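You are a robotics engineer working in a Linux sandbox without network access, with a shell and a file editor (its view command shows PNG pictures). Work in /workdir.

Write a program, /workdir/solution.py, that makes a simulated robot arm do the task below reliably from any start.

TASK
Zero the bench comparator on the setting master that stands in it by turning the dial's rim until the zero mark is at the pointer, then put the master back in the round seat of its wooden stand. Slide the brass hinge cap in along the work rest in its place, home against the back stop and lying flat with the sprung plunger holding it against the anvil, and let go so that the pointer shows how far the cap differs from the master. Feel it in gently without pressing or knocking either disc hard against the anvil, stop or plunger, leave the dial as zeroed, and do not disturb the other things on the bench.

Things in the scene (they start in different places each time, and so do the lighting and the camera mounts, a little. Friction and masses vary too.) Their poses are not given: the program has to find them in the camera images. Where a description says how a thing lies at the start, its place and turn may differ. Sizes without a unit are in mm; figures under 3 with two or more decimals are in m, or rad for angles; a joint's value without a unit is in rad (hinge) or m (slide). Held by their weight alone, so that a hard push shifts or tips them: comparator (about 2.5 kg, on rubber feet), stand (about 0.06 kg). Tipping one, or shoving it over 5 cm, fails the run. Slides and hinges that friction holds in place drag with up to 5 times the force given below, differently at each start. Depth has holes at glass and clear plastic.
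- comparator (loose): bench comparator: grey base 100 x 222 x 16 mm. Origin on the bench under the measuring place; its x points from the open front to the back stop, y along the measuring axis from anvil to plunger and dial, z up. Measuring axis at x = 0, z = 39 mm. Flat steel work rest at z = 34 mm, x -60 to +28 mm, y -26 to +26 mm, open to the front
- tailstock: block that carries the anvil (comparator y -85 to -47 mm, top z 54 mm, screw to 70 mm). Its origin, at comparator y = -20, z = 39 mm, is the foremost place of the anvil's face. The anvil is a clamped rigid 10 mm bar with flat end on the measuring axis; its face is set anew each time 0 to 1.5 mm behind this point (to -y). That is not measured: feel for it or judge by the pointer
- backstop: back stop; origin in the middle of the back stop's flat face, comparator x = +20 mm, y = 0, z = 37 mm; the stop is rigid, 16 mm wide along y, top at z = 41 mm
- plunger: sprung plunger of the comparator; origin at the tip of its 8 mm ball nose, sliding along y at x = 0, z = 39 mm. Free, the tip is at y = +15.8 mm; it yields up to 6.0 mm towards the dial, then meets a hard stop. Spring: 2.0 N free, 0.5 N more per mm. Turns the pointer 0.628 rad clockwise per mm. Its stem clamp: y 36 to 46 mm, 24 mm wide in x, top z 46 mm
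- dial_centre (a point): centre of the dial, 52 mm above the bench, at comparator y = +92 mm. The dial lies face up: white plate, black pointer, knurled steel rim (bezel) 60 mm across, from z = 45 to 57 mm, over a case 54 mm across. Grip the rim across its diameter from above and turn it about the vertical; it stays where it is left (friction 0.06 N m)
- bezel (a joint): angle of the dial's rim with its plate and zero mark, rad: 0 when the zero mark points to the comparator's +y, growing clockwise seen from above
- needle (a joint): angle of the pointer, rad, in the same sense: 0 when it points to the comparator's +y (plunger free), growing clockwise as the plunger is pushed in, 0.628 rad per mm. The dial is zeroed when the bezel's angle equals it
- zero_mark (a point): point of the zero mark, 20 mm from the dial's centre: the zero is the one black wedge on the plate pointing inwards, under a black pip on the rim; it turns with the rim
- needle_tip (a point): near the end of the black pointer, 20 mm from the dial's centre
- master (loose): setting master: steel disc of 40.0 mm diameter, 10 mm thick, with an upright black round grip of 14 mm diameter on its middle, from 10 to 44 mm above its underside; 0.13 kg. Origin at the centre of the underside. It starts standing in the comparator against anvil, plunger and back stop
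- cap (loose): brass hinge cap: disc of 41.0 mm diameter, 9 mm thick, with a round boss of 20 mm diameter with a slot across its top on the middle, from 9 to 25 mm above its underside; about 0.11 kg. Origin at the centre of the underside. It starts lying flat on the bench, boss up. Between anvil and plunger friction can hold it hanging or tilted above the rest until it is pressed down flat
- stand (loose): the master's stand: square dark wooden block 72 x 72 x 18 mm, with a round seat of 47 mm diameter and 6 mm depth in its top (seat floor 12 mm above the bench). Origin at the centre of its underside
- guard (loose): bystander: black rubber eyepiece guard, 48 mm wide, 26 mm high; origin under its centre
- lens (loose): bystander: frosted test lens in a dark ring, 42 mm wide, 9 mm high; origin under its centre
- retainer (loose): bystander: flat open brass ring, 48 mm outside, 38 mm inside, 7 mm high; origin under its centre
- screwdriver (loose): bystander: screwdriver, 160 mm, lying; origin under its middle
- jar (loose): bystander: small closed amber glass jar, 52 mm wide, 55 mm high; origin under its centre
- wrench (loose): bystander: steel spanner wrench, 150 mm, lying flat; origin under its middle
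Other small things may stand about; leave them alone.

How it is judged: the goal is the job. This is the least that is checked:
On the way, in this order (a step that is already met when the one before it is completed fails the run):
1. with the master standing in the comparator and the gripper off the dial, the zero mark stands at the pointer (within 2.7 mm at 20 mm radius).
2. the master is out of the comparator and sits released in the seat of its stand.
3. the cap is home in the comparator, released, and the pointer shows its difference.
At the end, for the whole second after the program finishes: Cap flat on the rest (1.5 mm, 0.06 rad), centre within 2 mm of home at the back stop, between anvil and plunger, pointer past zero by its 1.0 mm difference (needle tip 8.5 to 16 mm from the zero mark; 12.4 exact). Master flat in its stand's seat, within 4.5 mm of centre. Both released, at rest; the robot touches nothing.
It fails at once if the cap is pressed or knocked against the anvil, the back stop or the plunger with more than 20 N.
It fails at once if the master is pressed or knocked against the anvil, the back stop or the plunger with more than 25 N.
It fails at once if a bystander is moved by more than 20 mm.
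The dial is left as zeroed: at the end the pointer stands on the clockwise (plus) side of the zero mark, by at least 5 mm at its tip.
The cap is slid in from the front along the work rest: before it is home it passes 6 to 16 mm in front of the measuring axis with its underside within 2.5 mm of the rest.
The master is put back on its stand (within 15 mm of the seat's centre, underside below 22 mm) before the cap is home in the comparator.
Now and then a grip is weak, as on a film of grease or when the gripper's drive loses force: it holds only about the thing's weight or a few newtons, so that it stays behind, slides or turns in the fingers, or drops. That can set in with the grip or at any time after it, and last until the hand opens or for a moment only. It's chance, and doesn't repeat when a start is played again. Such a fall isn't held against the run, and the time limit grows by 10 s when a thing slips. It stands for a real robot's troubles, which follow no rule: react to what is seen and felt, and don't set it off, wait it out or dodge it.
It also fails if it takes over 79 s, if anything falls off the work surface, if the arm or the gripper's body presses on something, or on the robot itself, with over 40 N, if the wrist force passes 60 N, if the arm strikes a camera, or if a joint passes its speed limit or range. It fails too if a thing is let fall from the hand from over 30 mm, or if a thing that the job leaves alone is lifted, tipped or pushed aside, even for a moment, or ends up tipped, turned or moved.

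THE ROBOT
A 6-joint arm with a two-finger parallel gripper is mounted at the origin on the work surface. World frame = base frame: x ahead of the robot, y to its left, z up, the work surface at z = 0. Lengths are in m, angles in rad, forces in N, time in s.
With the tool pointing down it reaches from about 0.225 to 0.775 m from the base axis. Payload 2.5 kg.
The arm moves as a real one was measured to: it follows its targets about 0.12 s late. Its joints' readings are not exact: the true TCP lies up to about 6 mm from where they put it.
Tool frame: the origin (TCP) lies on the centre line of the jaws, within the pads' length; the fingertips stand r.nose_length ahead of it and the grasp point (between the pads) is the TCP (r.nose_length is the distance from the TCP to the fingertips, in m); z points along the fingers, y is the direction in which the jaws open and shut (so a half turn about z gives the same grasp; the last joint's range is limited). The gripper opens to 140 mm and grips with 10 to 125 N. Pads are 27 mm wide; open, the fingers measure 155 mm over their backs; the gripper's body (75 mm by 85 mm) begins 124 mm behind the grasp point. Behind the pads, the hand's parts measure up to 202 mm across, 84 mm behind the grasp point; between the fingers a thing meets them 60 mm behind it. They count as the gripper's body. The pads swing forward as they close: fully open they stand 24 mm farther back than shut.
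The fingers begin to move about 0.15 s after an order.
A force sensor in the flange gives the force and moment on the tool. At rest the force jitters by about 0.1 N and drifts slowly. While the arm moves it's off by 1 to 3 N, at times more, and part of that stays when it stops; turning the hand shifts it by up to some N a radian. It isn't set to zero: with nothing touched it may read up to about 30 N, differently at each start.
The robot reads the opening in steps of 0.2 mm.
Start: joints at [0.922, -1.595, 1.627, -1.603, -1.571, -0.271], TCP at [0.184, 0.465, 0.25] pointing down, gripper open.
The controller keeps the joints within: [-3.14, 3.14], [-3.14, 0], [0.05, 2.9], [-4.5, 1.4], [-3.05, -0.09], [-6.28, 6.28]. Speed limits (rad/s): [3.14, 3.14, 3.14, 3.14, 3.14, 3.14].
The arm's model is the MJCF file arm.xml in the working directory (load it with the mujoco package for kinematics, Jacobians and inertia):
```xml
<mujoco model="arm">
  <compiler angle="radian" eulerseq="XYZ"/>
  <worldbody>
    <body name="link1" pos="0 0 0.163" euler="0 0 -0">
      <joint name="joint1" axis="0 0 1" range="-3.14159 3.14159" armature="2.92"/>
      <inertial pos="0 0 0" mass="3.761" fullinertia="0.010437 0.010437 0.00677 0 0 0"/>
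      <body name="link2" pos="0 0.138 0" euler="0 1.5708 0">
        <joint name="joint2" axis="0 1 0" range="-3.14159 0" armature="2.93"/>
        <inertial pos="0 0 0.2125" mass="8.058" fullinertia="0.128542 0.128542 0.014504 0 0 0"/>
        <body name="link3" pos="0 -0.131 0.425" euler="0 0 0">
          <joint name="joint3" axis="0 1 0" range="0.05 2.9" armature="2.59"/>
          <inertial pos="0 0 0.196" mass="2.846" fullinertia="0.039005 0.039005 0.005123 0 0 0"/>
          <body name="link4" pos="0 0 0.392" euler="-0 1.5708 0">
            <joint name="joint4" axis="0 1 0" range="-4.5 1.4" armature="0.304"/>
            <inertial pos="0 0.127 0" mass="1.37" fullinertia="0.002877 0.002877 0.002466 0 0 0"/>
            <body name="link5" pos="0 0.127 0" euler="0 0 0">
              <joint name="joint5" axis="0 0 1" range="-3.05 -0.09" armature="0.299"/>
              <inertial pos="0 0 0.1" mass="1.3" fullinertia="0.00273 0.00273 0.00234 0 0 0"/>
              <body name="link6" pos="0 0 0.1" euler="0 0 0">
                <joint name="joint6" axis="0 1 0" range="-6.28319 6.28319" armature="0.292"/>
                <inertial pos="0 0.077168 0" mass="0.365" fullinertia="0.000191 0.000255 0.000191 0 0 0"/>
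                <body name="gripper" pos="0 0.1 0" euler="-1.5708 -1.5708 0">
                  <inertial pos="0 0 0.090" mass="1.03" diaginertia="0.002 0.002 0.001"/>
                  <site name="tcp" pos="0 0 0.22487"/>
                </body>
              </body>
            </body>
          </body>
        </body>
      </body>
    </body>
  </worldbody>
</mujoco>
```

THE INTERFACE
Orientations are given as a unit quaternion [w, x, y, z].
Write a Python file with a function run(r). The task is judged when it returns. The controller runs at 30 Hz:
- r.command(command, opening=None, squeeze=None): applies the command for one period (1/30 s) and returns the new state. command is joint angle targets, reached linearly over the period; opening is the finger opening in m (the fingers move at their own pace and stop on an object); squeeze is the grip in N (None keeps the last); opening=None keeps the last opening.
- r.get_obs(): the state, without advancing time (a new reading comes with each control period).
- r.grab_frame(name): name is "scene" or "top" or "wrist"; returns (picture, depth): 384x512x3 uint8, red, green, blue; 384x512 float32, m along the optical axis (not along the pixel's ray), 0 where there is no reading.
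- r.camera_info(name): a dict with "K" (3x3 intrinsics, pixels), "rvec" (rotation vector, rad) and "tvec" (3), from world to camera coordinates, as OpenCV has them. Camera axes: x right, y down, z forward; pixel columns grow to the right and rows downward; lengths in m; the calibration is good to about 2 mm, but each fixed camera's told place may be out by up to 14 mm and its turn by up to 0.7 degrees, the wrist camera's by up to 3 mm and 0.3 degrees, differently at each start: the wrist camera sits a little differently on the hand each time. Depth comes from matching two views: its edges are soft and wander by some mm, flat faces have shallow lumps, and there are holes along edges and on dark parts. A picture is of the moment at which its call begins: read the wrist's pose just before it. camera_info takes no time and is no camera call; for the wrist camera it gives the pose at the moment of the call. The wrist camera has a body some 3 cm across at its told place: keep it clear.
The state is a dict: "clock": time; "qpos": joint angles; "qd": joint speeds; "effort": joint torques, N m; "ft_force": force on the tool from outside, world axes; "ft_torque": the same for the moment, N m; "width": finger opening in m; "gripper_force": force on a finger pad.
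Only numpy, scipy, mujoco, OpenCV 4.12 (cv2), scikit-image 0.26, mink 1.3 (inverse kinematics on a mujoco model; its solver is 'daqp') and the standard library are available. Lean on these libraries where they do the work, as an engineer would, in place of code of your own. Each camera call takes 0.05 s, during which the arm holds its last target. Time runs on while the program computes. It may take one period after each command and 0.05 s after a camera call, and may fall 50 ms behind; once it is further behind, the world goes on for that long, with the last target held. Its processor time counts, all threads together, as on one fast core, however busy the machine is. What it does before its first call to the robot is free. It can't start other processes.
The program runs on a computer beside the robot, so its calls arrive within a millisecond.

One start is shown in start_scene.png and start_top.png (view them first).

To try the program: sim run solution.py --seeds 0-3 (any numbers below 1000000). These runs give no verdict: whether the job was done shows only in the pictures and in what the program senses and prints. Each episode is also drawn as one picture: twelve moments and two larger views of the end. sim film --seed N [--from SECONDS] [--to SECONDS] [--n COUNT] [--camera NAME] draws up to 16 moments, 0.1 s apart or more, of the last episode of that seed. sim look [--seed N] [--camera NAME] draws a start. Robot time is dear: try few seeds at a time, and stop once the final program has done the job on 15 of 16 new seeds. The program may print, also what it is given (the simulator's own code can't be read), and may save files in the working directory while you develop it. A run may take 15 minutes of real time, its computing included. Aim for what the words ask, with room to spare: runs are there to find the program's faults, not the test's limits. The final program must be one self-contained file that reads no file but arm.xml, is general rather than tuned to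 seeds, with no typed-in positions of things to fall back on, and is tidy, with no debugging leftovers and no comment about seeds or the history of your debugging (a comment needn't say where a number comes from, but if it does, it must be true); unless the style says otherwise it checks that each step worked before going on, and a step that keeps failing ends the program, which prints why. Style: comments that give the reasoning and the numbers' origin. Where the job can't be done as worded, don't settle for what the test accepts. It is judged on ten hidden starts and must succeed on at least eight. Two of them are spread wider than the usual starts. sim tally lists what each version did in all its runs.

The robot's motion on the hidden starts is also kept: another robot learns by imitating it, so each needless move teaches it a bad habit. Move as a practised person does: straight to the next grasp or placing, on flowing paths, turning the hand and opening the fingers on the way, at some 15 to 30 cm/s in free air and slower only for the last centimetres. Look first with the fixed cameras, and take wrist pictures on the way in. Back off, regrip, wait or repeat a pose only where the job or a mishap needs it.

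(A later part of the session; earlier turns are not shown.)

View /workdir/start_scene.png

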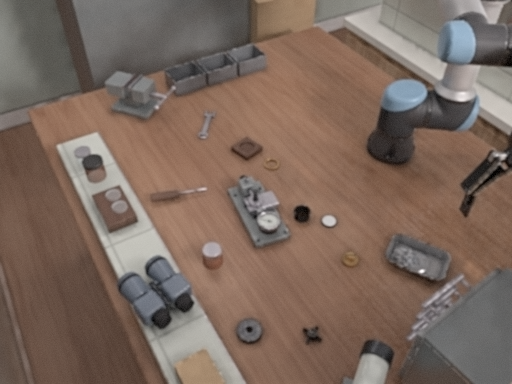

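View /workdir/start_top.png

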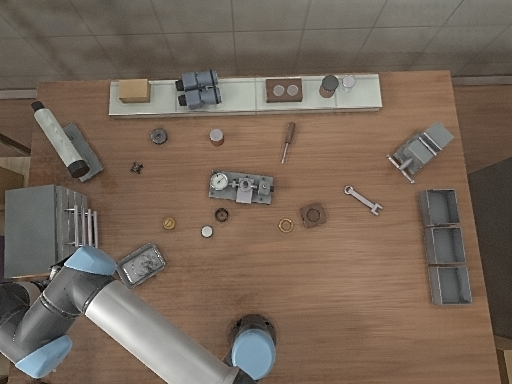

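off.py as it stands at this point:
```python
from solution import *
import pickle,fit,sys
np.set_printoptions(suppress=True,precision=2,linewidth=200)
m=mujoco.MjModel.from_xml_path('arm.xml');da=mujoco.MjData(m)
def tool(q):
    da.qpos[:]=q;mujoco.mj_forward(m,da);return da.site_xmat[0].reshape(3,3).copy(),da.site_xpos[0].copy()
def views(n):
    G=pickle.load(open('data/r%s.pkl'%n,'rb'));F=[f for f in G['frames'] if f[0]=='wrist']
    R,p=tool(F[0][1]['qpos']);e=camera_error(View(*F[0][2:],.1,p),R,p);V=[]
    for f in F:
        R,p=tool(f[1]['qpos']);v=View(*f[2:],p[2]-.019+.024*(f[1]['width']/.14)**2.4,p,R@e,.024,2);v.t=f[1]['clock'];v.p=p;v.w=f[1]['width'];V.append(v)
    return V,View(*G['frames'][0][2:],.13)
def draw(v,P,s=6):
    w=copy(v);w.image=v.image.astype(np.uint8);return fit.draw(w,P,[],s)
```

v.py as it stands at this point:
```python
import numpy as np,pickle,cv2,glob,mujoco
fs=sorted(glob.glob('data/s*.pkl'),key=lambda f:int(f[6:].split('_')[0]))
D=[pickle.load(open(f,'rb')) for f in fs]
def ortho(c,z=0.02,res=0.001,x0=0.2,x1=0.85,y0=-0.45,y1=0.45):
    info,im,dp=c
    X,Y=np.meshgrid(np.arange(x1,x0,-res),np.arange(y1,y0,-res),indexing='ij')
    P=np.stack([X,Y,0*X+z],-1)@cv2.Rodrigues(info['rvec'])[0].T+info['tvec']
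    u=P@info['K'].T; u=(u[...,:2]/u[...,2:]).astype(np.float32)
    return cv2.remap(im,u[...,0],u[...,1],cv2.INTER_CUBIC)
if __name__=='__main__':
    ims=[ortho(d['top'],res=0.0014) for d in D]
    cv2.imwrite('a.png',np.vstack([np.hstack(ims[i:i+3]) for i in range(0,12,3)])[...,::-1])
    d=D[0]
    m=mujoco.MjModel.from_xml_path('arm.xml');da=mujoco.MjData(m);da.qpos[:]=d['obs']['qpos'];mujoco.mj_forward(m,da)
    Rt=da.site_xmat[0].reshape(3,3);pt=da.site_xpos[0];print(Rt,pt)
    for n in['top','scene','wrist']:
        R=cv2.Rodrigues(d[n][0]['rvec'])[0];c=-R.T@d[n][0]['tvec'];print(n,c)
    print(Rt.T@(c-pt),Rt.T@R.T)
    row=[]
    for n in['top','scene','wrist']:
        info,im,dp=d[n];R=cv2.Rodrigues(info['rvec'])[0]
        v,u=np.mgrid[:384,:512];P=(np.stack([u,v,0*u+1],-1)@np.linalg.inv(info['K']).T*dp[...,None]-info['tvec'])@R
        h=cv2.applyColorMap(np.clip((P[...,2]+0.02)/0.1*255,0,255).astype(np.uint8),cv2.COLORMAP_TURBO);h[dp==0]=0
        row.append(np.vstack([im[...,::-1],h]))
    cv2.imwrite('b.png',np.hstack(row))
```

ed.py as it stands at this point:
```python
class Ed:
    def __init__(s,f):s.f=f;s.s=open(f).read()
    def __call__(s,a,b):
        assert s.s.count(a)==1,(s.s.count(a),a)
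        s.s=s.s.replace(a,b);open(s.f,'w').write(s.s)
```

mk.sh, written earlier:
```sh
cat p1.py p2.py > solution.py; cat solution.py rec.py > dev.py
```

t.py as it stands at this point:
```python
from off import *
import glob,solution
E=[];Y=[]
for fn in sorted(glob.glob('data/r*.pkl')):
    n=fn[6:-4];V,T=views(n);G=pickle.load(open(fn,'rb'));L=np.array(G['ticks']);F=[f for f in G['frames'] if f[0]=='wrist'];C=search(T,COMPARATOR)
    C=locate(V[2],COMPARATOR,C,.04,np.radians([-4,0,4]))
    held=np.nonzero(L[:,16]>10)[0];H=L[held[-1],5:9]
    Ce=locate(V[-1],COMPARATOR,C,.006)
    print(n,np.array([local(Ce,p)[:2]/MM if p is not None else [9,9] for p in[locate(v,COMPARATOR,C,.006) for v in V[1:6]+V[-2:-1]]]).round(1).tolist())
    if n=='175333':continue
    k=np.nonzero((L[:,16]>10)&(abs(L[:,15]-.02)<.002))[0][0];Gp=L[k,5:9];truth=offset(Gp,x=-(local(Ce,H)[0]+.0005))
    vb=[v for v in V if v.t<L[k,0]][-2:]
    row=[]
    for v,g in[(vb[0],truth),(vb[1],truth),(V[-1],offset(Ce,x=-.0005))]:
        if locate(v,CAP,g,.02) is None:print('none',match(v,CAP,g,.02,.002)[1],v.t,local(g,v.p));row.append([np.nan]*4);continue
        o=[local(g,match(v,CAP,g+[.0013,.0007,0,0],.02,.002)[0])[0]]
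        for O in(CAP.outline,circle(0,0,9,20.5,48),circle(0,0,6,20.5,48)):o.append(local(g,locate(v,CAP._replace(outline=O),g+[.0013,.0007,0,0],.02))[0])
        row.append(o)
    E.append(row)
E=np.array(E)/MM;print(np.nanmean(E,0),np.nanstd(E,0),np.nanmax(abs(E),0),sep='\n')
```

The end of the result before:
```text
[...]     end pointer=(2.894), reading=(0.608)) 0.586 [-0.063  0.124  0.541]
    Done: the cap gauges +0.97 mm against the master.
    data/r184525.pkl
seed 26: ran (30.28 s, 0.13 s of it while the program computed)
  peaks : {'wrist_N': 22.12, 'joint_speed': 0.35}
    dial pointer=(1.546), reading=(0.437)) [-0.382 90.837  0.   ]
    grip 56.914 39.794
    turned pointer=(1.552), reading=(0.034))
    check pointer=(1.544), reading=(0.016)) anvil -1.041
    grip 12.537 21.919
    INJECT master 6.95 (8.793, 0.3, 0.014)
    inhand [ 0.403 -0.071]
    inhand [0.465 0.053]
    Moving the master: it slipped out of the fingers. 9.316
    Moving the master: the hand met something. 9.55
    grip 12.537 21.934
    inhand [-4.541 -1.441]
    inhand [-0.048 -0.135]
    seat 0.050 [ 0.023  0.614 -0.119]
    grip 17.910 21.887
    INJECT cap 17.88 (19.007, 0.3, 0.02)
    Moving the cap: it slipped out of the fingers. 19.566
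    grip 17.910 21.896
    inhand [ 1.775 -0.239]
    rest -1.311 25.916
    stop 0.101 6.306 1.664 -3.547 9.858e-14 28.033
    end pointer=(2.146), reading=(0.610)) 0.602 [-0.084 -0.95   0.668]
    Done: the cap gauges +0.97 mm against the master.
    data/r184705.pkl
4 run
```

```bash
cd /workdir; python pl.py 184705 8 13; mv a.png c.png; mv b.png d.png; python pl.py 183999 8 17
```

View /workdir/a.png

View /workdir/b.png

View /workdir/c.png

View /workdir/d.png

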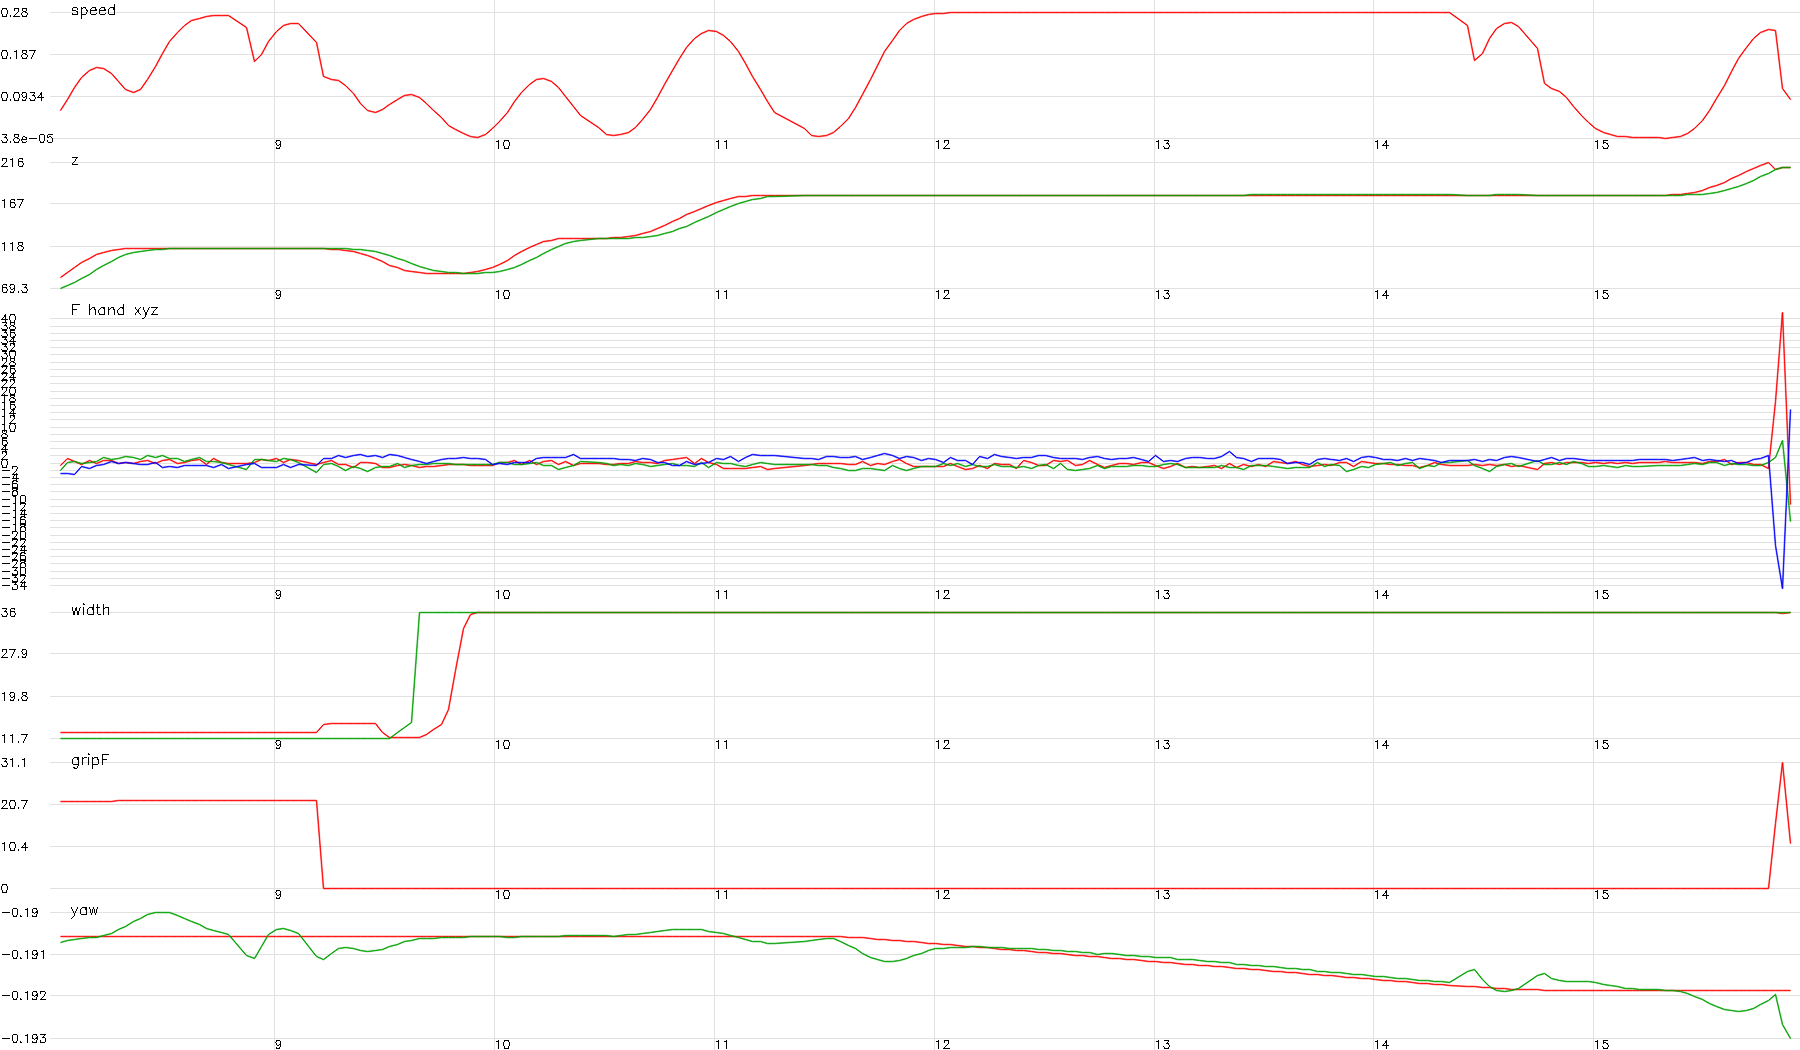

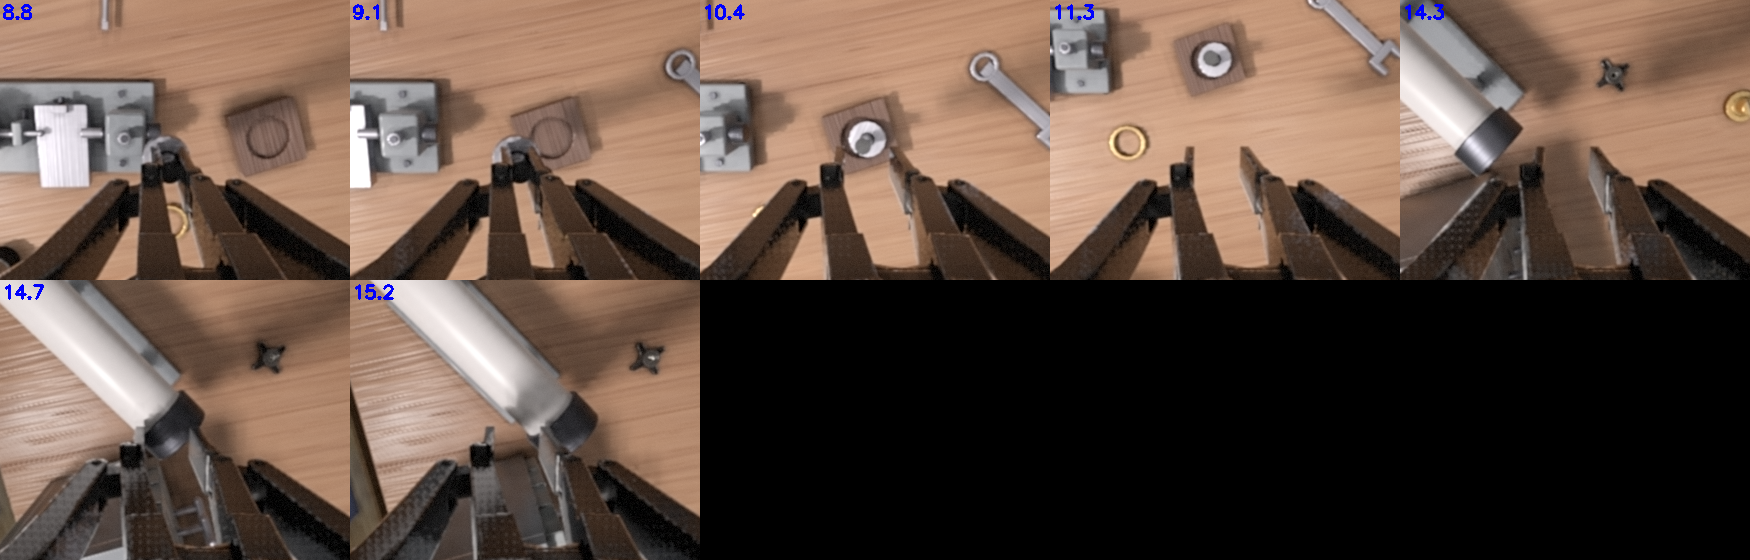

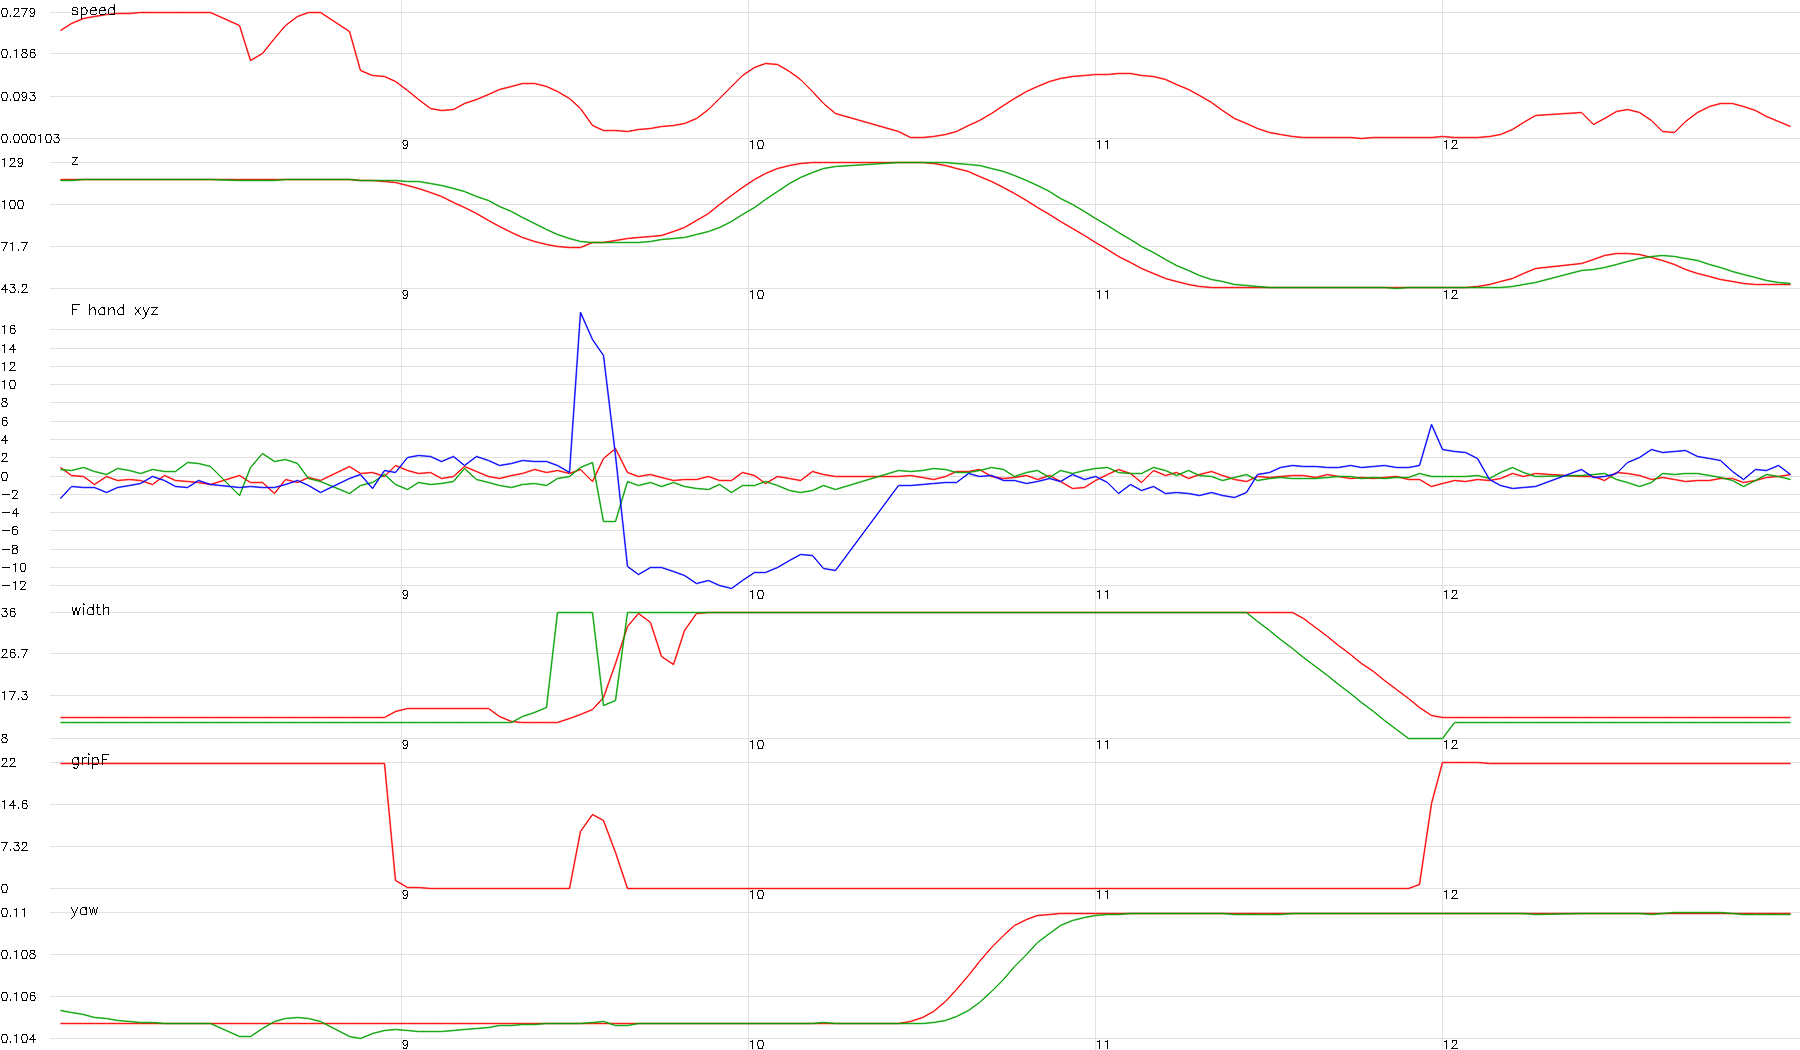

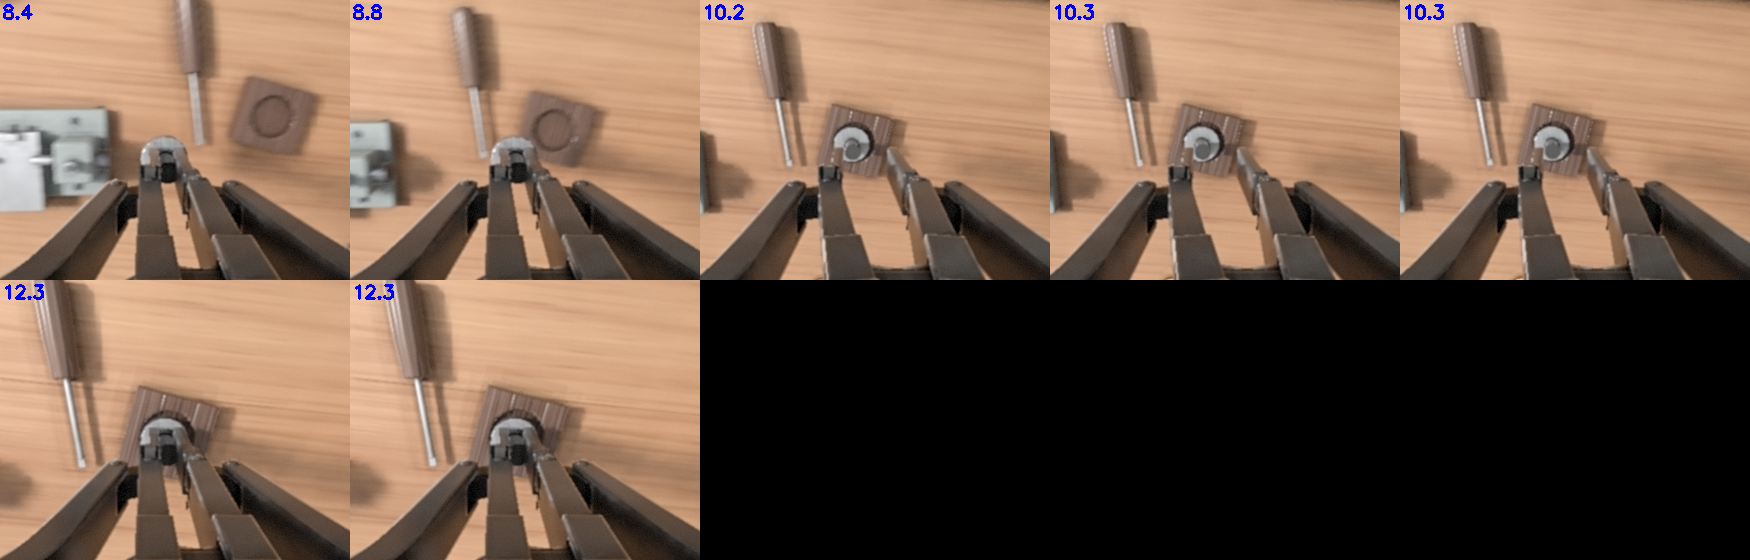

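```bash
cd /workdir; cat > t.py <<'E'
from off import *
import glob
from v import D
T=[View(*d['top'],.45) for d in D]+[View(*pickle.load(open(f,'rb'))['frames'][0][2:],.45) for f in glob.glob('data/r*.pkl')]
H=np.zeros((480,800));P=[]
px=lambda p:(np.clip((400-p[...,1]/.002).astype(int),0,799),np.clip((450-p[...,0]/.002).astype(int),0,479))
for v in T[:12]:
    p=v.points-[0,0,v.bench_z];p=p[(abs(p[:,1])>.42)|(p[:,0]>.76)|(p[:,0]<.3)];a,b=px(p);np.maximum.at(H,(b,a),p[:,2])
im=cv2.applyColorMap(np.clip(H/.3*255,0,255).astype(np.uint8),cv2.COLORMAP_TURBO)
for v in T:
    for S,c in((COMPARATOR,(255,255,255)),(STAND,(0,128,255)),(CAP,(0,255,255))):
        p=search(v.below(.13),S);cv2.circle(im,tuple(map(int,px(p))),3,c,-1)
        if S is COMPARATOR:P.append(p)
for y in np.arange(-.7,.8,.1):cv2.putText(im,'%.1f'%y,(int(392-y/.002),470),0,.35,(255,)*3)
for x in np.arange(0,.9,.1):cv2.putText(im,'%.1f'%x,(0,int(454-x/.002)),0,.35,(255,)*3)
print(np.min(P,0),np.max(P,0));cv2.imwrite('a.png',cv2.resize(im,None,fx=2,fy=2))
E
python t.py
```

View /workdir/a.png

```text
[ 0.42 -0.15  0.   -0.31] [0.67 0.11 0.   0.21]
```

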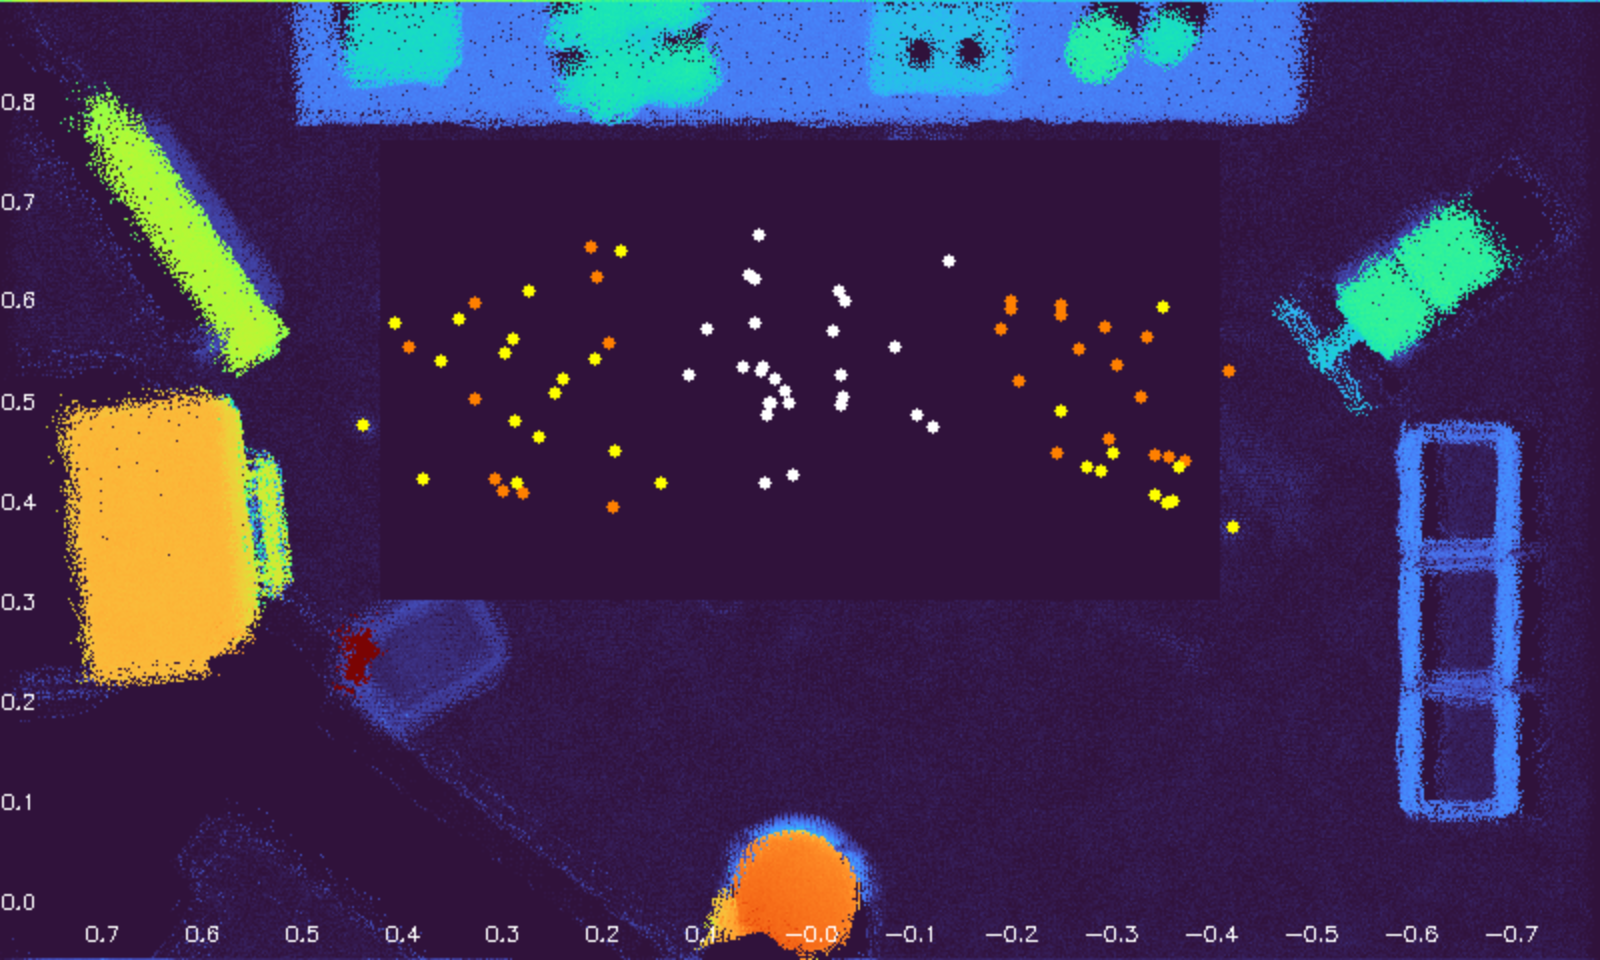

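```bash
cd /workdir; python - <<'E'
from ed import Ed
r=Ed('p1.py')
r('''def disc_relief(radius, thickness, knob_radius, height):
    def relief(x, y):
        r = np.hypot(x, y)
        return np.where(r < knob_radius, height, thickness * (r < radius)), r < radius + 3
    return relief
''','''def disc_relief(radius, thickness, knob_radius, height):
    """A disc with a knob, which may lean towards +x after a fall. What lies around a leaning
    disc is unknown, so it is then left out."""
    def relief(x, y, lean=0.0):
        r = np.hypot(x - thickness * np.sin(lean), y)
        knob = np.hypot(x - height * np.sin(lean), y) < knob_radius
        h = np.where(knob, height, thickness * (r < radius + 3 * bool(lean)))
        return h / np.cos(lean) - x * np.tan(lean), knob | (r < radius + (-1 if lean else 3))
    return relief
''')
a=r.s.index("def search(")
r(r.s[a:],'''def search(view, shape, cell, degrees):
    """Rough pose, and its misfit, of a thing anywhere within the arm's reach ahead of it."""
    pose, misfit = match(view, shape, np.array([0.47, 0]), (0.3, 0.6), cell, np.radians(degrees))
    return misfit, None if pose is None else pose * [1, 1, 0, 1]
''')
r("from copy import copy\n","from copy import copy\nfrom functools import partial\n")
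r("disc_relief(20, 10.0, 7, 44.0), 24 * MM","disc_relief(20, 10.0, 7, 44.0), 26 * MM")
r("disc_relief(20.5, 9.0, 10, 25.0), 24 * MM","disc_relief(20.5, 9.0, 10, 25.0), 26 * MM")
r=Ed('p2.py')
r("np.outer(np.linspace(1, 0, 7)[1:], step)  # brake smoothly","np.outer(np.linspace(1, 0, 7)[1:], step * [1, 1, 0, 1])  # brake\n            self.pose[2] = max(self.pose[2], self.actual()[2])  # and do not follow it down")
r('''        start, self.held_width = self.obs['width'], None
''','''        start, gripping = self.obs['width'], self.obs['gripper_force'] > 1
        self.held_width = None
''')
r("if step <= 3 else","if gripping and step <= 3 else")
r('''class Job:
''','''def locate_fallen(view, part, guess, window):
    """A disc that may be leaning on something: the pose of an upright disc that would be gripped
    in the same place, and the heading of the lean (None if upright). None if there is no disc."""
    _, upright = match(view, part.shape, guess, window, 2 * MM)
    best = None, 0.25 if upright > 0.35 else upright - 0.1
    for lean in (0.2, 0.4) if upright > 0.2 else ():
        shape = part.shape._replace(relief=partial(part.shape.relief, lean=lean))
        pose, misfit = match(view, shape, guess, window, 2 * MM, np.arange(8) * np.pi / 4)
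        if misfit < best[1]:
            # The pads meet the knob's middle, and their corners must clear the disc's high side.
            pose = offset(pose, x=(part.thickness + part.top) / 2 * np.sin(lean),
                          z=13.5 * MM * np.tan(lean))
            best = (pose, pose[3]), misfit
    if best[0] is not None:
        return best[0]
    pose = locate_disc(view, part, guess, window)
    return None if pose is None else (pose, None)


class Job:
''')
a=r.s.index("        self.comparator, self.stand, cap = (");b=r.s.index("        self.top_comparator =")
r(r.s[a:b],'''        # The comparator's open front faces the arm, more or less; the stand is square.
        self.comparator = self.search(COMPARATOR, 8 * MM, range(-90, 91, 6))
        self.stand = self.search(STAND, 6 * MM, range(0, 90, 15))
        cap = self.search(CAP, 4 * MM, [0])
''')
a=r.s.index("        # Nothing to be found is taller");b=r.s.index("    def from_top")
r(r.s[a:b],'''        # The ceiling keeps out the hand, which starts 0.25 m up.
        return View(self.robot.camera_info(name), *self.robot.grab_frame(name), ceiling=0.23)

    def search(self, shape, cell, degrees):
        # From the top, the things have misfits up to 0.31 and their look-alikes from 0.5.
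        found = search(self.top_view.below(0.13), shape, cell, degrees)
        if found[0] > 0.42:
            other = search(self.fixed_view('scene').below(0.13), shape, cell, degrees)
            found = other if other[0] < found[0] else found
        if found[0] > 0.62:
            raise GiveUp(f'neither fixed camera shows the {shape.name}')
        return found[1]

''')
r("STAND, self.stand, 25 * MM,","STAND, self.stand, 40 * MM,")
r('''        for distance in distances:
            self.arm.run(within=distance)
''','''        for distance in distances:
            if distance > distances[-1] and self.arm.remaining() < distances[-1]:
                continue  # already close: one look will do
            self.arm.run(within=distance)
''')
r('''    def run(self, within=0.0):
        """Follow the plan to its end, or until it ends less than this far off sideways."""
        while len(self.plan) and np.hypot(*self.plan[:, :2].sum(axis=0)) >= within:
''','''    def remaining(self):
        """How far off sideways the plan ends."""
        return np.hypot(*self.plan[:, :2].sum(axis=0))

    def run(self, within=0.0):
        """Follow the plan to its end, or until less than this remains."""
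        while len(self.plan) and self.remaining() >= within:
''')
a=r.s.index("    def free_turn");b=r.s.index("    def take")
r(r.s[a:b],'''    def roomy(self, part, pose, view=None):
        """The holding pose, turned no more than it takes to keep the hand clear of things."""
        hand = self.holding(part, pose)
        points = self.obstacles[self.obstacles[:, 2] > hand[2] + 20 * MM]
        if view is not None:
            points = np.vstack([points, view.points])
        points = points - hand[:3]
        distance = np.hypot(*points[:, :2].T)
        points = points[(points[:, 2] > -self.arm.nose()) & (distance > part.radius + 2 * MM)
                        & (distance < 0.12)]
        # Half sizes with a margin, by height over the TCP: fingers, then knuckles, then camera.
        half_x = np.interp(points[:, 2] / MM, [60, 100, 170, 180], [16, 48, 48, 95]) * MM
        half_y = np.interp(points[:, 2] / MM, [20, 80], [28, 82]) * MM

        def clashes(turn):
            x, y = rot(-hand[3] - turn) @ points[:, :2].T
            return max(np.sum((abs(x) < half_x) & (abs(y) < half_y)), 2)  # two may be noise
        return offset(hand, yaw=min((0.0, 0.5, -0.5, 1.0, -1.0, 1.5, -1.5), key=clashes))

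    def go_to_disc(self, part, fallen):
        """Bring the open hand over a disc, measuring the disc's place on the way."""
        arm, name = self.arm, part.shape.name

        def sight(view):
            if fallen:
                pose, lean = locate_fallen(view, part, self.discs[name], 40 * MM) or (None, None)
            else:
                pose, lean = locate_disc(view, part, self.discs[name], 40 * MM), None
            if pose is None:
                return None
            self.discs[name] = pose
            if lean is not None:
                # Pads along the lean take it as it lies; it rocks flat when it is let go.
                turn = wrap(2 * (lean - self.comparator[3])) / 2
                return offset(self.holding(part, pose), yaw=turn)
            if self.in_gauge(pose):
                pose[2] = self.comparator[2] + REST_Z
            return self.roomy(part, pose, view)
        pose = self.discs[name]
        height = max(self.tallest(pose), pose[2] + part.top) + HEADROOM + arm.nose()
        arm.rise(height)
        arm.run_up_to(height - 30 * MM)
        arm.aim(self.roomy(part, pose))
        self.home_in(sight, name, (0.08, 0.015))

''')
r('''    def carry(self, part, pose):
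        """Lift the held disc and set off towards the pose."""''','''    def carry(self, part, goal):
        """Lift the held disc and set off towards a hand pose."""''')
r("height = self.tallest(pose) + HEADROOM\n        arm.rise(height + hand)","height = self.tallest(goal) + HEADROOM\n        arm.rise(height + hand)")
r("+ hand)\n        arm.aim(self.holding(part, pose))","+ hand)\n        arm.aim(goal)")
r("self.carry(part, landing())","self.carry(part, self.holding(part, landing()))")
r("self.carry(part, self.stand)","self.carry(part, above_seat())")
r("offset(self.holding(part, self.stand), x=-slide[0])","offset(self.roomy(part, offset(self.stand, z=SEAT_Z)), x=-slide[0])")
a=r.s.index("    def find_again");b=r.s.index("    # ---- the three steps")
r(r.s[a:b],'''    def find_again(self, part):
        """After a mishap, look for a disc around the hand."""
        arm = self.arm
        here = arm.actual()
        arm.release(DISC_OPENING)
        arm.rise(self.comparator[2] + 0.11 + arm.nose())
        arm.run()
        # The hand hides what lies behind it, so the second look is from farther back and higher.
        for back in (False, True):
            if back:
                arm.add(stroke(offset(arm.pose, x=-0.09, z=0.05) - arm.pose))
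                arm.run()
            view = arm.look()
            self.see_comparator(view)
            found = locate_fallen(view, part, here, 0.25 if back else 0.12)
            if found:
                self.discs[part.shape.name] = found[0]
                return
        raise GiveUp(f'the {part.shape.name} has toppled over or is out of sight')

''')
a=r.s.index("        view = arm.look()\n        seat = offset");b=r.s.index("    def gauge_cap")
r(r.s[a:b],'''        pose = locate_disc(arm.look(), part, offset(self.stand, z=SEAT_Z), 12 * MM)
        print('seat', early / MM, None if pose is None else local(offset(self.stand, z=SEAT_Z), pose) / MM)
        if pose is None or not self.in_seat(pose):
            raise Mishap('the master is not lying in its seat')

''')
r('''    def roomy(''','''    def in_seat(self, pose):
        """The seat allows 3.5 mm; a master caught on its lip is 3 mm higher at the middle."""
        x, y, z = local(self.stand, pose)
        return np.hypot(x, y) < 4 * MM and abs(z - SEAT_Z) < 1.5 * MM

    def roomy(''')
r('''                        self.find_again(part)
                    if attempt or not above_it:
                        self.go_to_disc(part)
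''','''                        self.find_again(part)
                        if part is MASTER_PART and self.in_seat(self.discs['master']):
                            return  # it fell into place
                    if attempt or part is CAP_PART:  # zeroing ends over the master
                        self.go_to_disc(part, fallen=attempt > 0)
''')
r("deliver, above_it)","deliver)");r(", above_it=True","");r(", above_it=False","")
r("                return deliver()\n","                deliver()\n                return\n")
E
sh mk.sh; cat > t.py <<'E'
from off import *
import glob,time
for n in(183999,184705,184474,184525):
    V,T=views(n)
    for v in V[5:]:
        if v.w<.03:continue
        o=[]
        for P in(MASTER_PART,CAP_PART):
            t=time.time();e=[match(v,P.shape._replace(relief=partial(P.shape.relief,lean=l)),v.p,.12,.002,np.arange(8 if l else 1)*np.pi/4)[1] for l in(0,.2,.4)]
            f=locate_fallen(v,P,np.r_[v.p,0],.12);o.append('%s %s'%(np.array(e),f and ((f[0][:3]*1e3).round(),f[1])))
        print(n,round(v.t,1),*o,round(time.time()-t,2))
E
python t.py
```

```text
183999 5.6 [0.43 0.35 0.27] None [1.31 1.44 1.42] None 0.17
183999 10.4 [0.39 0.13 0.38] (array([ 446., -249.,   17.]), np.float64(1.5707963267948966)) [1.78 1.76 1.71] None 0.17
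183999 11.3 [0.39 0.15 0.51] (array([ 449., -248.,   18.]), np.float64(1.5707963267948966)) [1.25 1.1  1.03] None 0.16
183999 14.3 [0.68 0.74 0.49] None [1.37 1.23 1.53] None 0.16
183999 14.7 [0.73 0.81 0.48] None [1.5  1.52 1.43] None 0.16
183999 15.2 [0.71 0.29 0.32] None [1.45 1.48 1.42] None 0.16
184705 5.1 [0.61 0.38 0.23] (array([560.,  92.,   9.]), np.float64(4.71238898038469)) [1.21 1.16 0.91] None 0.16
184705 10.2 [0.09 0.16 0.37] (array([ 608., -201.,   11.]), None) [1.78 1.77 1.68] None 0.16
184705 10.3 [0.06 0.1  0.31] (array([ 608., -201.,   11.]), None) [1.83 1.81 1.65] None 0.16
184705 10.3 [0.06 0.1  0.34] (array([ 608., -201.,   11.]), None) [1.78 1.75 1.73] None 0.16
184705 14.2 [0.11 0.21 0.34] (array([ 609., -204.,   11.]), None) [1.78 1.84 1.64] None 0.16
184705 16.1 [0.67 0.68 0.41] None [0.05 0.08 0.17] (array([421., 285.,  -0.]), None) 0.11
184705 16.4 [0.69 0.68 0.5 ] None [0.05 0.07 0.16] (array([421., 289.,  -0.]), None) 0.11
184705 20.4 [0.43 0.34 0.23] (array([525., 106.,  11.]), np.float64(0.0)) [0.87 0.68 0.83] None 0.16
184705 21.3 [0.72 0.37 0.27] None [0.05 0.11 0.38] (array([450., 102.,  -0.]), None) 0.11
184705 21.3 [0.74 0.37 0.24] (array([525., 107.,  11.]), np.float64(0.0)) [0.05 0.14 0.43] (array([451., 102.,  -0.]), None) 0.1
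184705 21.8 [0.39 0.38 0.41] None [0.07 0.12 0.39] (array([449.,  98.,  -1.]), None) 0.11
184705 28.9 [0.4  0.31 0.15] (array([524., 106.,  11.]), np.float64(0.0)) [0.07 0.09 0.24] (array([540.,  63.,  34.]), None) 0.1
184474 5.0 [0.5  0.39 0.23] (array([421.,  78.,  11.]), np.float64(2.356194490192345)) [1.35 1.48 1.43] None 0.16
184474 9.4 [0.79 0.82 0.6 ] None [1.69 1.69 1.66] None 0.16
184474 10.2 [0.16 0.25 0.44] (array([505., 119.,  -1.]), None) [1.78 1.73 1.65] None 0.16
184474 10.3 [0.11 0.17 0.43] (array([505., 119.,  -1.]), None) [1.77 1.77 1.63] None 0.16
184474 10.8 [0.08 0.22 0.33] (array([506., 119.,  -1.]), None) [1.65 1.58 1.6 ] None 0.16
184474 15.6 [0.14 0.24 0.38] (array([561., 181.,  12.]), None) [1.48 1.48 1.47] None 0.16
184474 17.4 [1.08 0.71 0.57] None [0.06 0.08 0.1 ] (array([ 438., -295.,   -0.]), None) 0.1
184474 17.7 [0.83 0.8  0.76] None [0.36 0.56 0.48] None 0.16
184474 22.2 [0.36 0.29 0.19] (array([407.,  71.,  11.]), np.float64(0.0)) [0.08 0.07 0.23] (array([392.,  18.,  34.]), None) 0.1
184474 22.3 [0.38 0.3  0.23] (array([406.,  71.,  11.]), np.float64(0.0)) [0.1  0.08 0.25] (array([392.,  18.,  34.]), None) 0.1
184474 22.3 [0.39 0.3  0.21] (array([408.,  71.,  11.]), np.float64(0.0)) [0.11 0.09 0.26] (array([393.,  19.,  34.]), None) 0.11
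184474 28.6 [0.39 0.33 0.33] None [0.06 0.09 0.25] (array([420.,  28.,  34.]), None) 0.11
184525 5.7 [0.53 0.32 0.34] None [1.17 1.07 1.33] None 0.17
184525 10.0 [0.07 0.11 0.35] (array([ 541., -141.,   -0.]), None) [1.74 1.78 1.71] None 0.17
184525 10.1 [0.07 0.09 0.36] (array([ 541., -141.,   -0.]), None) [1.71 1.77 1.71] None 0.17
184525 10.6 [0.06 0.4  0.6 ] (array([ 541., -141.,   -0.]), None) [1.75 1.78 1.68] None 0.16
184525 15.1 [0.14 0.26 0.4 ] (array([ 586., -261.,   11.]), None) [1.84 1.89 1.72] None 0.16
184525 17.0 [0.92 0.77 0.57] None [0.06 0.13 0.28] (array([612., 267.,  -1.]), None) 0.11
184525 17.3 [0.85 0.87 0.62] None [0.08 0.08 0.23] (array([612., 266.,  -1.]), None) 0.11
184525 21.1 [0.41 0.32 0.19] (array([487.,  73.,  11.]), np.float64(0.0)) [1.53 1.51 1.56] None 0.16
184525 21.9 [0.61 0.44 0.26] None [0.07 0.18 0.5 ] (array([647., 157.,  -0.]), None) 0.1
184525 22.2 [0.94 0.8  0.38] None [0.05 0.11 0.32] (array([647., 157.,  -1.]), None) 0.1
184525 29.6 [0.39 0.31 0.3 ] None [0.09 0.09 0.26] (array([497.,  31.,  34.]), None) 0.1
```

```bash
cd /workdir; python - <<'E'
from ed import Ed
r=Ed('p1.py')
a=r.s.index('    """A disc with a knob, which');b=r.s.index("    return relief\n")
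r(r.s[a:b],'''    """A disc with a knob, which may lean towards +x after a fall. What lies around a leaning
    disc is unknown, so only the free space round its knob is then compared."""
    def relief(x, y, lean=0.0):
        r = np.hypot(x - thickness * np.sin(lean), y)
        off_knob = np.hypot(x - height * np.sin(lean), y) - knob_radius
        h = np.where(off_knob < 0, height, thickness * (r < radius))
        region = (r < radius - 1) | (off_knob < 9) if lean else r < radius + 3
        return h / np.cos(lean) - x * np.tan(lean), region
''')
r("7, 44.0), 26 * MM","7, 44.0), 34 * MM");r("25.0), 26 * MM","25.0), 30 * MM")
E
sh mk.sh; python t.py | cut -c1-110
```

```text
183999 5.6 [0.43 0.32 0.2 ] (array([487.,  42.,  40.]), np.float64(3.9269908169872414)) [1.31 1.36 1.11] None 
183999 10.4 [0.39 0.11 0.27] (array([ 446., -249.,   18.]), np.float64(1.5707963267948966)) [1.78 1.53 1.3 ] N
183999 11.3 [0.39 0.13 0.36] (array([ 449., -248.,   18.]), np.float64(1.5707963267948966)) [1.25 1.1  1.11] N
183999 14.3 [0.68 0.69 0.8 ] None [1.37 1.25 1.53] None 0.15
183999 14.7 [0.73 0.71 0.43] None [1.5  1.41 1.4 ] None 0.15
183999 15.2 [0.71 0.55 0.36] None [1.45 1.39 1.29] None 0.15
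184705 5.1 [0.61 0.57 0.17] (array([505., 132.,  41.]), np.float64(3.9269908169872414)) [1.21 0.94 0.65] None 
184705 10.2 [0.09 0.17 0.41] (array([ 608., -201.,   11.]), None) [1.78 1.52 1.32] None 0.16
184705 10.3 [0.06 0.13 0.41] (array([ 608., -201.,   11.]), None) [1.83 1.55 1.31] None 0.16
184705 10.3 [0.06 0.14 0.41] (array([ 608., -201.,   11.]), None) [1.78 1.58 1.31] None 0.15
184705 14.2 [0.11 0.22 0.09] (array([ 609., -204.,   11.]), None) [1.78 1.6  1.17] None 0.16
184705 16.1 [0.67 0.63 0.31] None [0.05 0.12 0.25] (array([421., 285.,  -0.]), None) 0.12
184705 16.4 [0.69 0.6  0.18] (array([553., 125.,  41.]), np.float64(5.497787143782138)) [0.05 0.14 0.28] (arra
184705 20.4 [0.43 0.48 0.19] (array([490.,  76.,  28.]), np.float64(1.5707963267948966)) [0.87 0.72 0.75] None
184705 21.3 [0.72 0.47 0.35] None [0.05 0.16 0.34] (array([450., 102.,  -0.]), None) 0.11
184705 21.3 [0.74 0.46 0.48] None [0.05 0.16 0.34] (array([451., 102.,  -0.]), None) 0.11
184705 21.8 [0.39 0.49 0.33] None [0.07 0.15 0.34] (array([449.,  98.,  -1.]), None) 0.11
184705 28.9 [0.4  0.46 0.22] (array([480.,  59.,  26.]), np.float64(3.141592653589793)) [0.07 0.15 0.36] (arra
184474 5.0 [0.5  0.38 0.19] (array([394.,  99.,  41.]), np.float64(3.9269908169872414)) [1.35 1.29 1.02] None 
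184474 9.4 [0.79 0.73 0.42] None [1.69 1.54 1.26] None 0.16
184474 10.2 [0.16 0.24 0.57] (array([505., 119.,  -1.]), None) [1.78 1.54 1.31] None 0.16
184474 10.3 [0.11 0.19 0.56] (array([505., 119.,  -1.]), None) [1.77 1.53 1.32] None 0.16
184474 10.8 [0.08 0.24 0.33] (array([506., 119.,  -1.]), None) [1.65 1.55 1.22] None 0.16
184474 15.6 [0.14 0.23 0.3 ] (array([561., 181.,  12.]), None) [1.48 1.34 1.26] None 0.17
184474 17.4 [1.08 0.95 1.07] None [0.06 0.13 0.26] (array([ 438., -295.,   -0.]), None) 0.12
184474 17.7 [0.83 0.81 0.78] None [0.36 0.41 0.41] None 0.16
184474 22.2 [0.36 0.39 0.15] (array([377.,  48.,  31.]), np.float64(1.5707963267948966)) [0.08 0.15 0.31] (arr
184474 22.3 [0.38 0.42 0.17] (array([374.,  48.,  30.]), np.float64(1.5707963267948966)) [0.1  0.16 0.33] (arr
184474 22.3 [0.39 0.45 0.17] (array([372.,  49.,  30.]), np.float64(1.5707963267948966)) [0.11 0.17 0.34] (arr
184474 28.6 [0.39 0.43 0.17] (array([407., -13.,  47.]), np.float64(1.5707963267948966)) [0.06 0.14 0.36] (arr
184525 5.7 [0.53 0.35 0.12] (array([471.,   6.,  29.]), np.float64(4.71238898038469)) [1.17 1.1  1.1 ] None 0.
184525 10.0 [0.07 0.15 0.39] (array([ 541., -141.,   -0.]), None) [1.74 1.55 1.3 ] None 0.17
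184525 10.1 [0.07 0.12 0.37] (array([ 541., -141.,   -0.]), None) [1.71 1.57 1.3 ] None 0.16
184525 10.6 [0.06 0.42 0.69] (array([ 541., -141.,   -0.]), None) [1.75 1.6  1.3 ] None 0.16
184525 15.1 [0.14 0.26 0.1 ] (array([ 586., -261.,   11.]), None) [1.84 1.65 1.16] None 0.16
184525 17.0 [0.92 0.89 0.29] None [0.06 0.14 0.31] (array([612., 267.,  -1.]), None) 0.1
184525 17.3 [0.85 0.8  0.69] None [0.08 0.12 0.29] (array([612., 266.,  -1.]), None) 0.1
184525 21.1 [0.41 0.47 0.1 ] (array([450.,  56.,  31.]), np.float64(0.7853981633974483)) [1.53 1.46 1.21] None
184525 21.9 [0.61 0.52 0.28] None [0.07 0.2  0.38] (array([647., 157.,  -0.]), None) 0.1
184525 22.2 [0.94 0.86 0.7 ] None [0.05 0.14 0.33] (array([647., 157.,  -1.]), None) 0.1
184525 29.6 [0.39 0.45 0.18] (array([480.,  -9.,  46.]), np.float64(1.5707963267948966)) [0.09 0.14 0.34] (arr
```

```bash
cd /workdir; python - <<'E'
from ed import Ed
r=Ed('p1.py')
r('''        relief = cv2.GaussianBlur(relief, (0, 0), 0.7) * region
''','''        summit = region & (relief > 0.8 * relief[region].max())
        relief = cv2.GaussianBlur(relief, (0, 0), 0.7) * region
''')
r('''        misfit[(count < 0.3 * region.sum()) | (var_t < 0.4 * relief[region].var())] = np.inf
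''','''        # A match counts only if enough of the thing is in view, its top included.
        misfit[(count < 0.3 * region.sum()) | (var_t < 0.4 * relief[region].var())
               | (correlate(seen, summit) < 0.3 * summit.sum())] = np.inf
''')
E
sh mk.sh; python t.py | cut -c1-110 | grep -v "None \[.*None"; python t.py | awk '{print $5}' | tr -d ']' | sort -n | head -12 | xargs
```

```text
183999 5.6 [0.43 0.32 0.24] (array([457.,  -0.,   9.]), np.float64(3.141592653589793)) [1.39 1.36 1.11] None 0
183999 10.4 [0.39 0.11 0.31] (array([ 446., -249.,   18.]), np.float64(1.5707963267948966)) [1.78 1.53 1.3 ] N
183999 11.3 [0.39 0.13 0.36] (array([ 449., -248.,   18.]), np.float64(1.5707963267948966)) [1.25 1.1  1.11] N
184705 10.2 [0.09 0.17 0.41] (array([ 608., -201.,   11.]), None) [1.78 1.52 1.32] None 0.17
184705 10.3 [0.06 0.13 0.41] (array([ 608., -201.,   11.]), None) [1.83 1.55 1.31] None 0.18
184705 10.3 [0.06 0.14 0.41] (array([ 608., -201.,   11.]), None) [1.78 1.58 1.31] None 0.17
184705 14.2 [0.11 0.22 0.42] (array([ 609., -204.,   11.]), None) [1.78 1.6  1.25] None 0.18
184474 10.2 [0.16 0.24 0.57] (array([505., 119.,  -1.]), None) [1.78 1.54 1.31] None 0.17
184474 10.3 [0.11 0.19 0.56] (array([505., 119.,  -1.]), None) [1.77 1.53 1.32] None 0.17
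184474 10.8 [0.08 0.24 0.55] (array([506., 119.,  -1.]), None) [1.65 1.55 1.22] None 0.17
184474 15.6 [0.14 0.23 0.44] (array([561., 181.,  12.]), None) [1.48 1.34 1.28] None 0.17
184525 10.0 [0.07 0.15 0.39] (array([ 541., -141.,   -0.]), None) [1.74 1.55 1.3 ] None 0.19
184525 10.1 [0.07 0.12 0.37] (array([ 541., -141.,   -0.]), None) [1.71 1.57 1.3 ] None 0.18
184525 10.6 [0.2  0.47 0.82] (array([ 541., -141.,   -0.]), None) [1.78 1.6  1.3 ] None 0.18
184525 15.1 [0.14 0.26 0.47] (array([ 586., -261.,   11.]), None) [1.84 1.65 1.28] None 0.18
0.24 0.31 0.33 0.36 0.37 0.37 0.39 0.39 0.4 0.41 0.41 0.41
```

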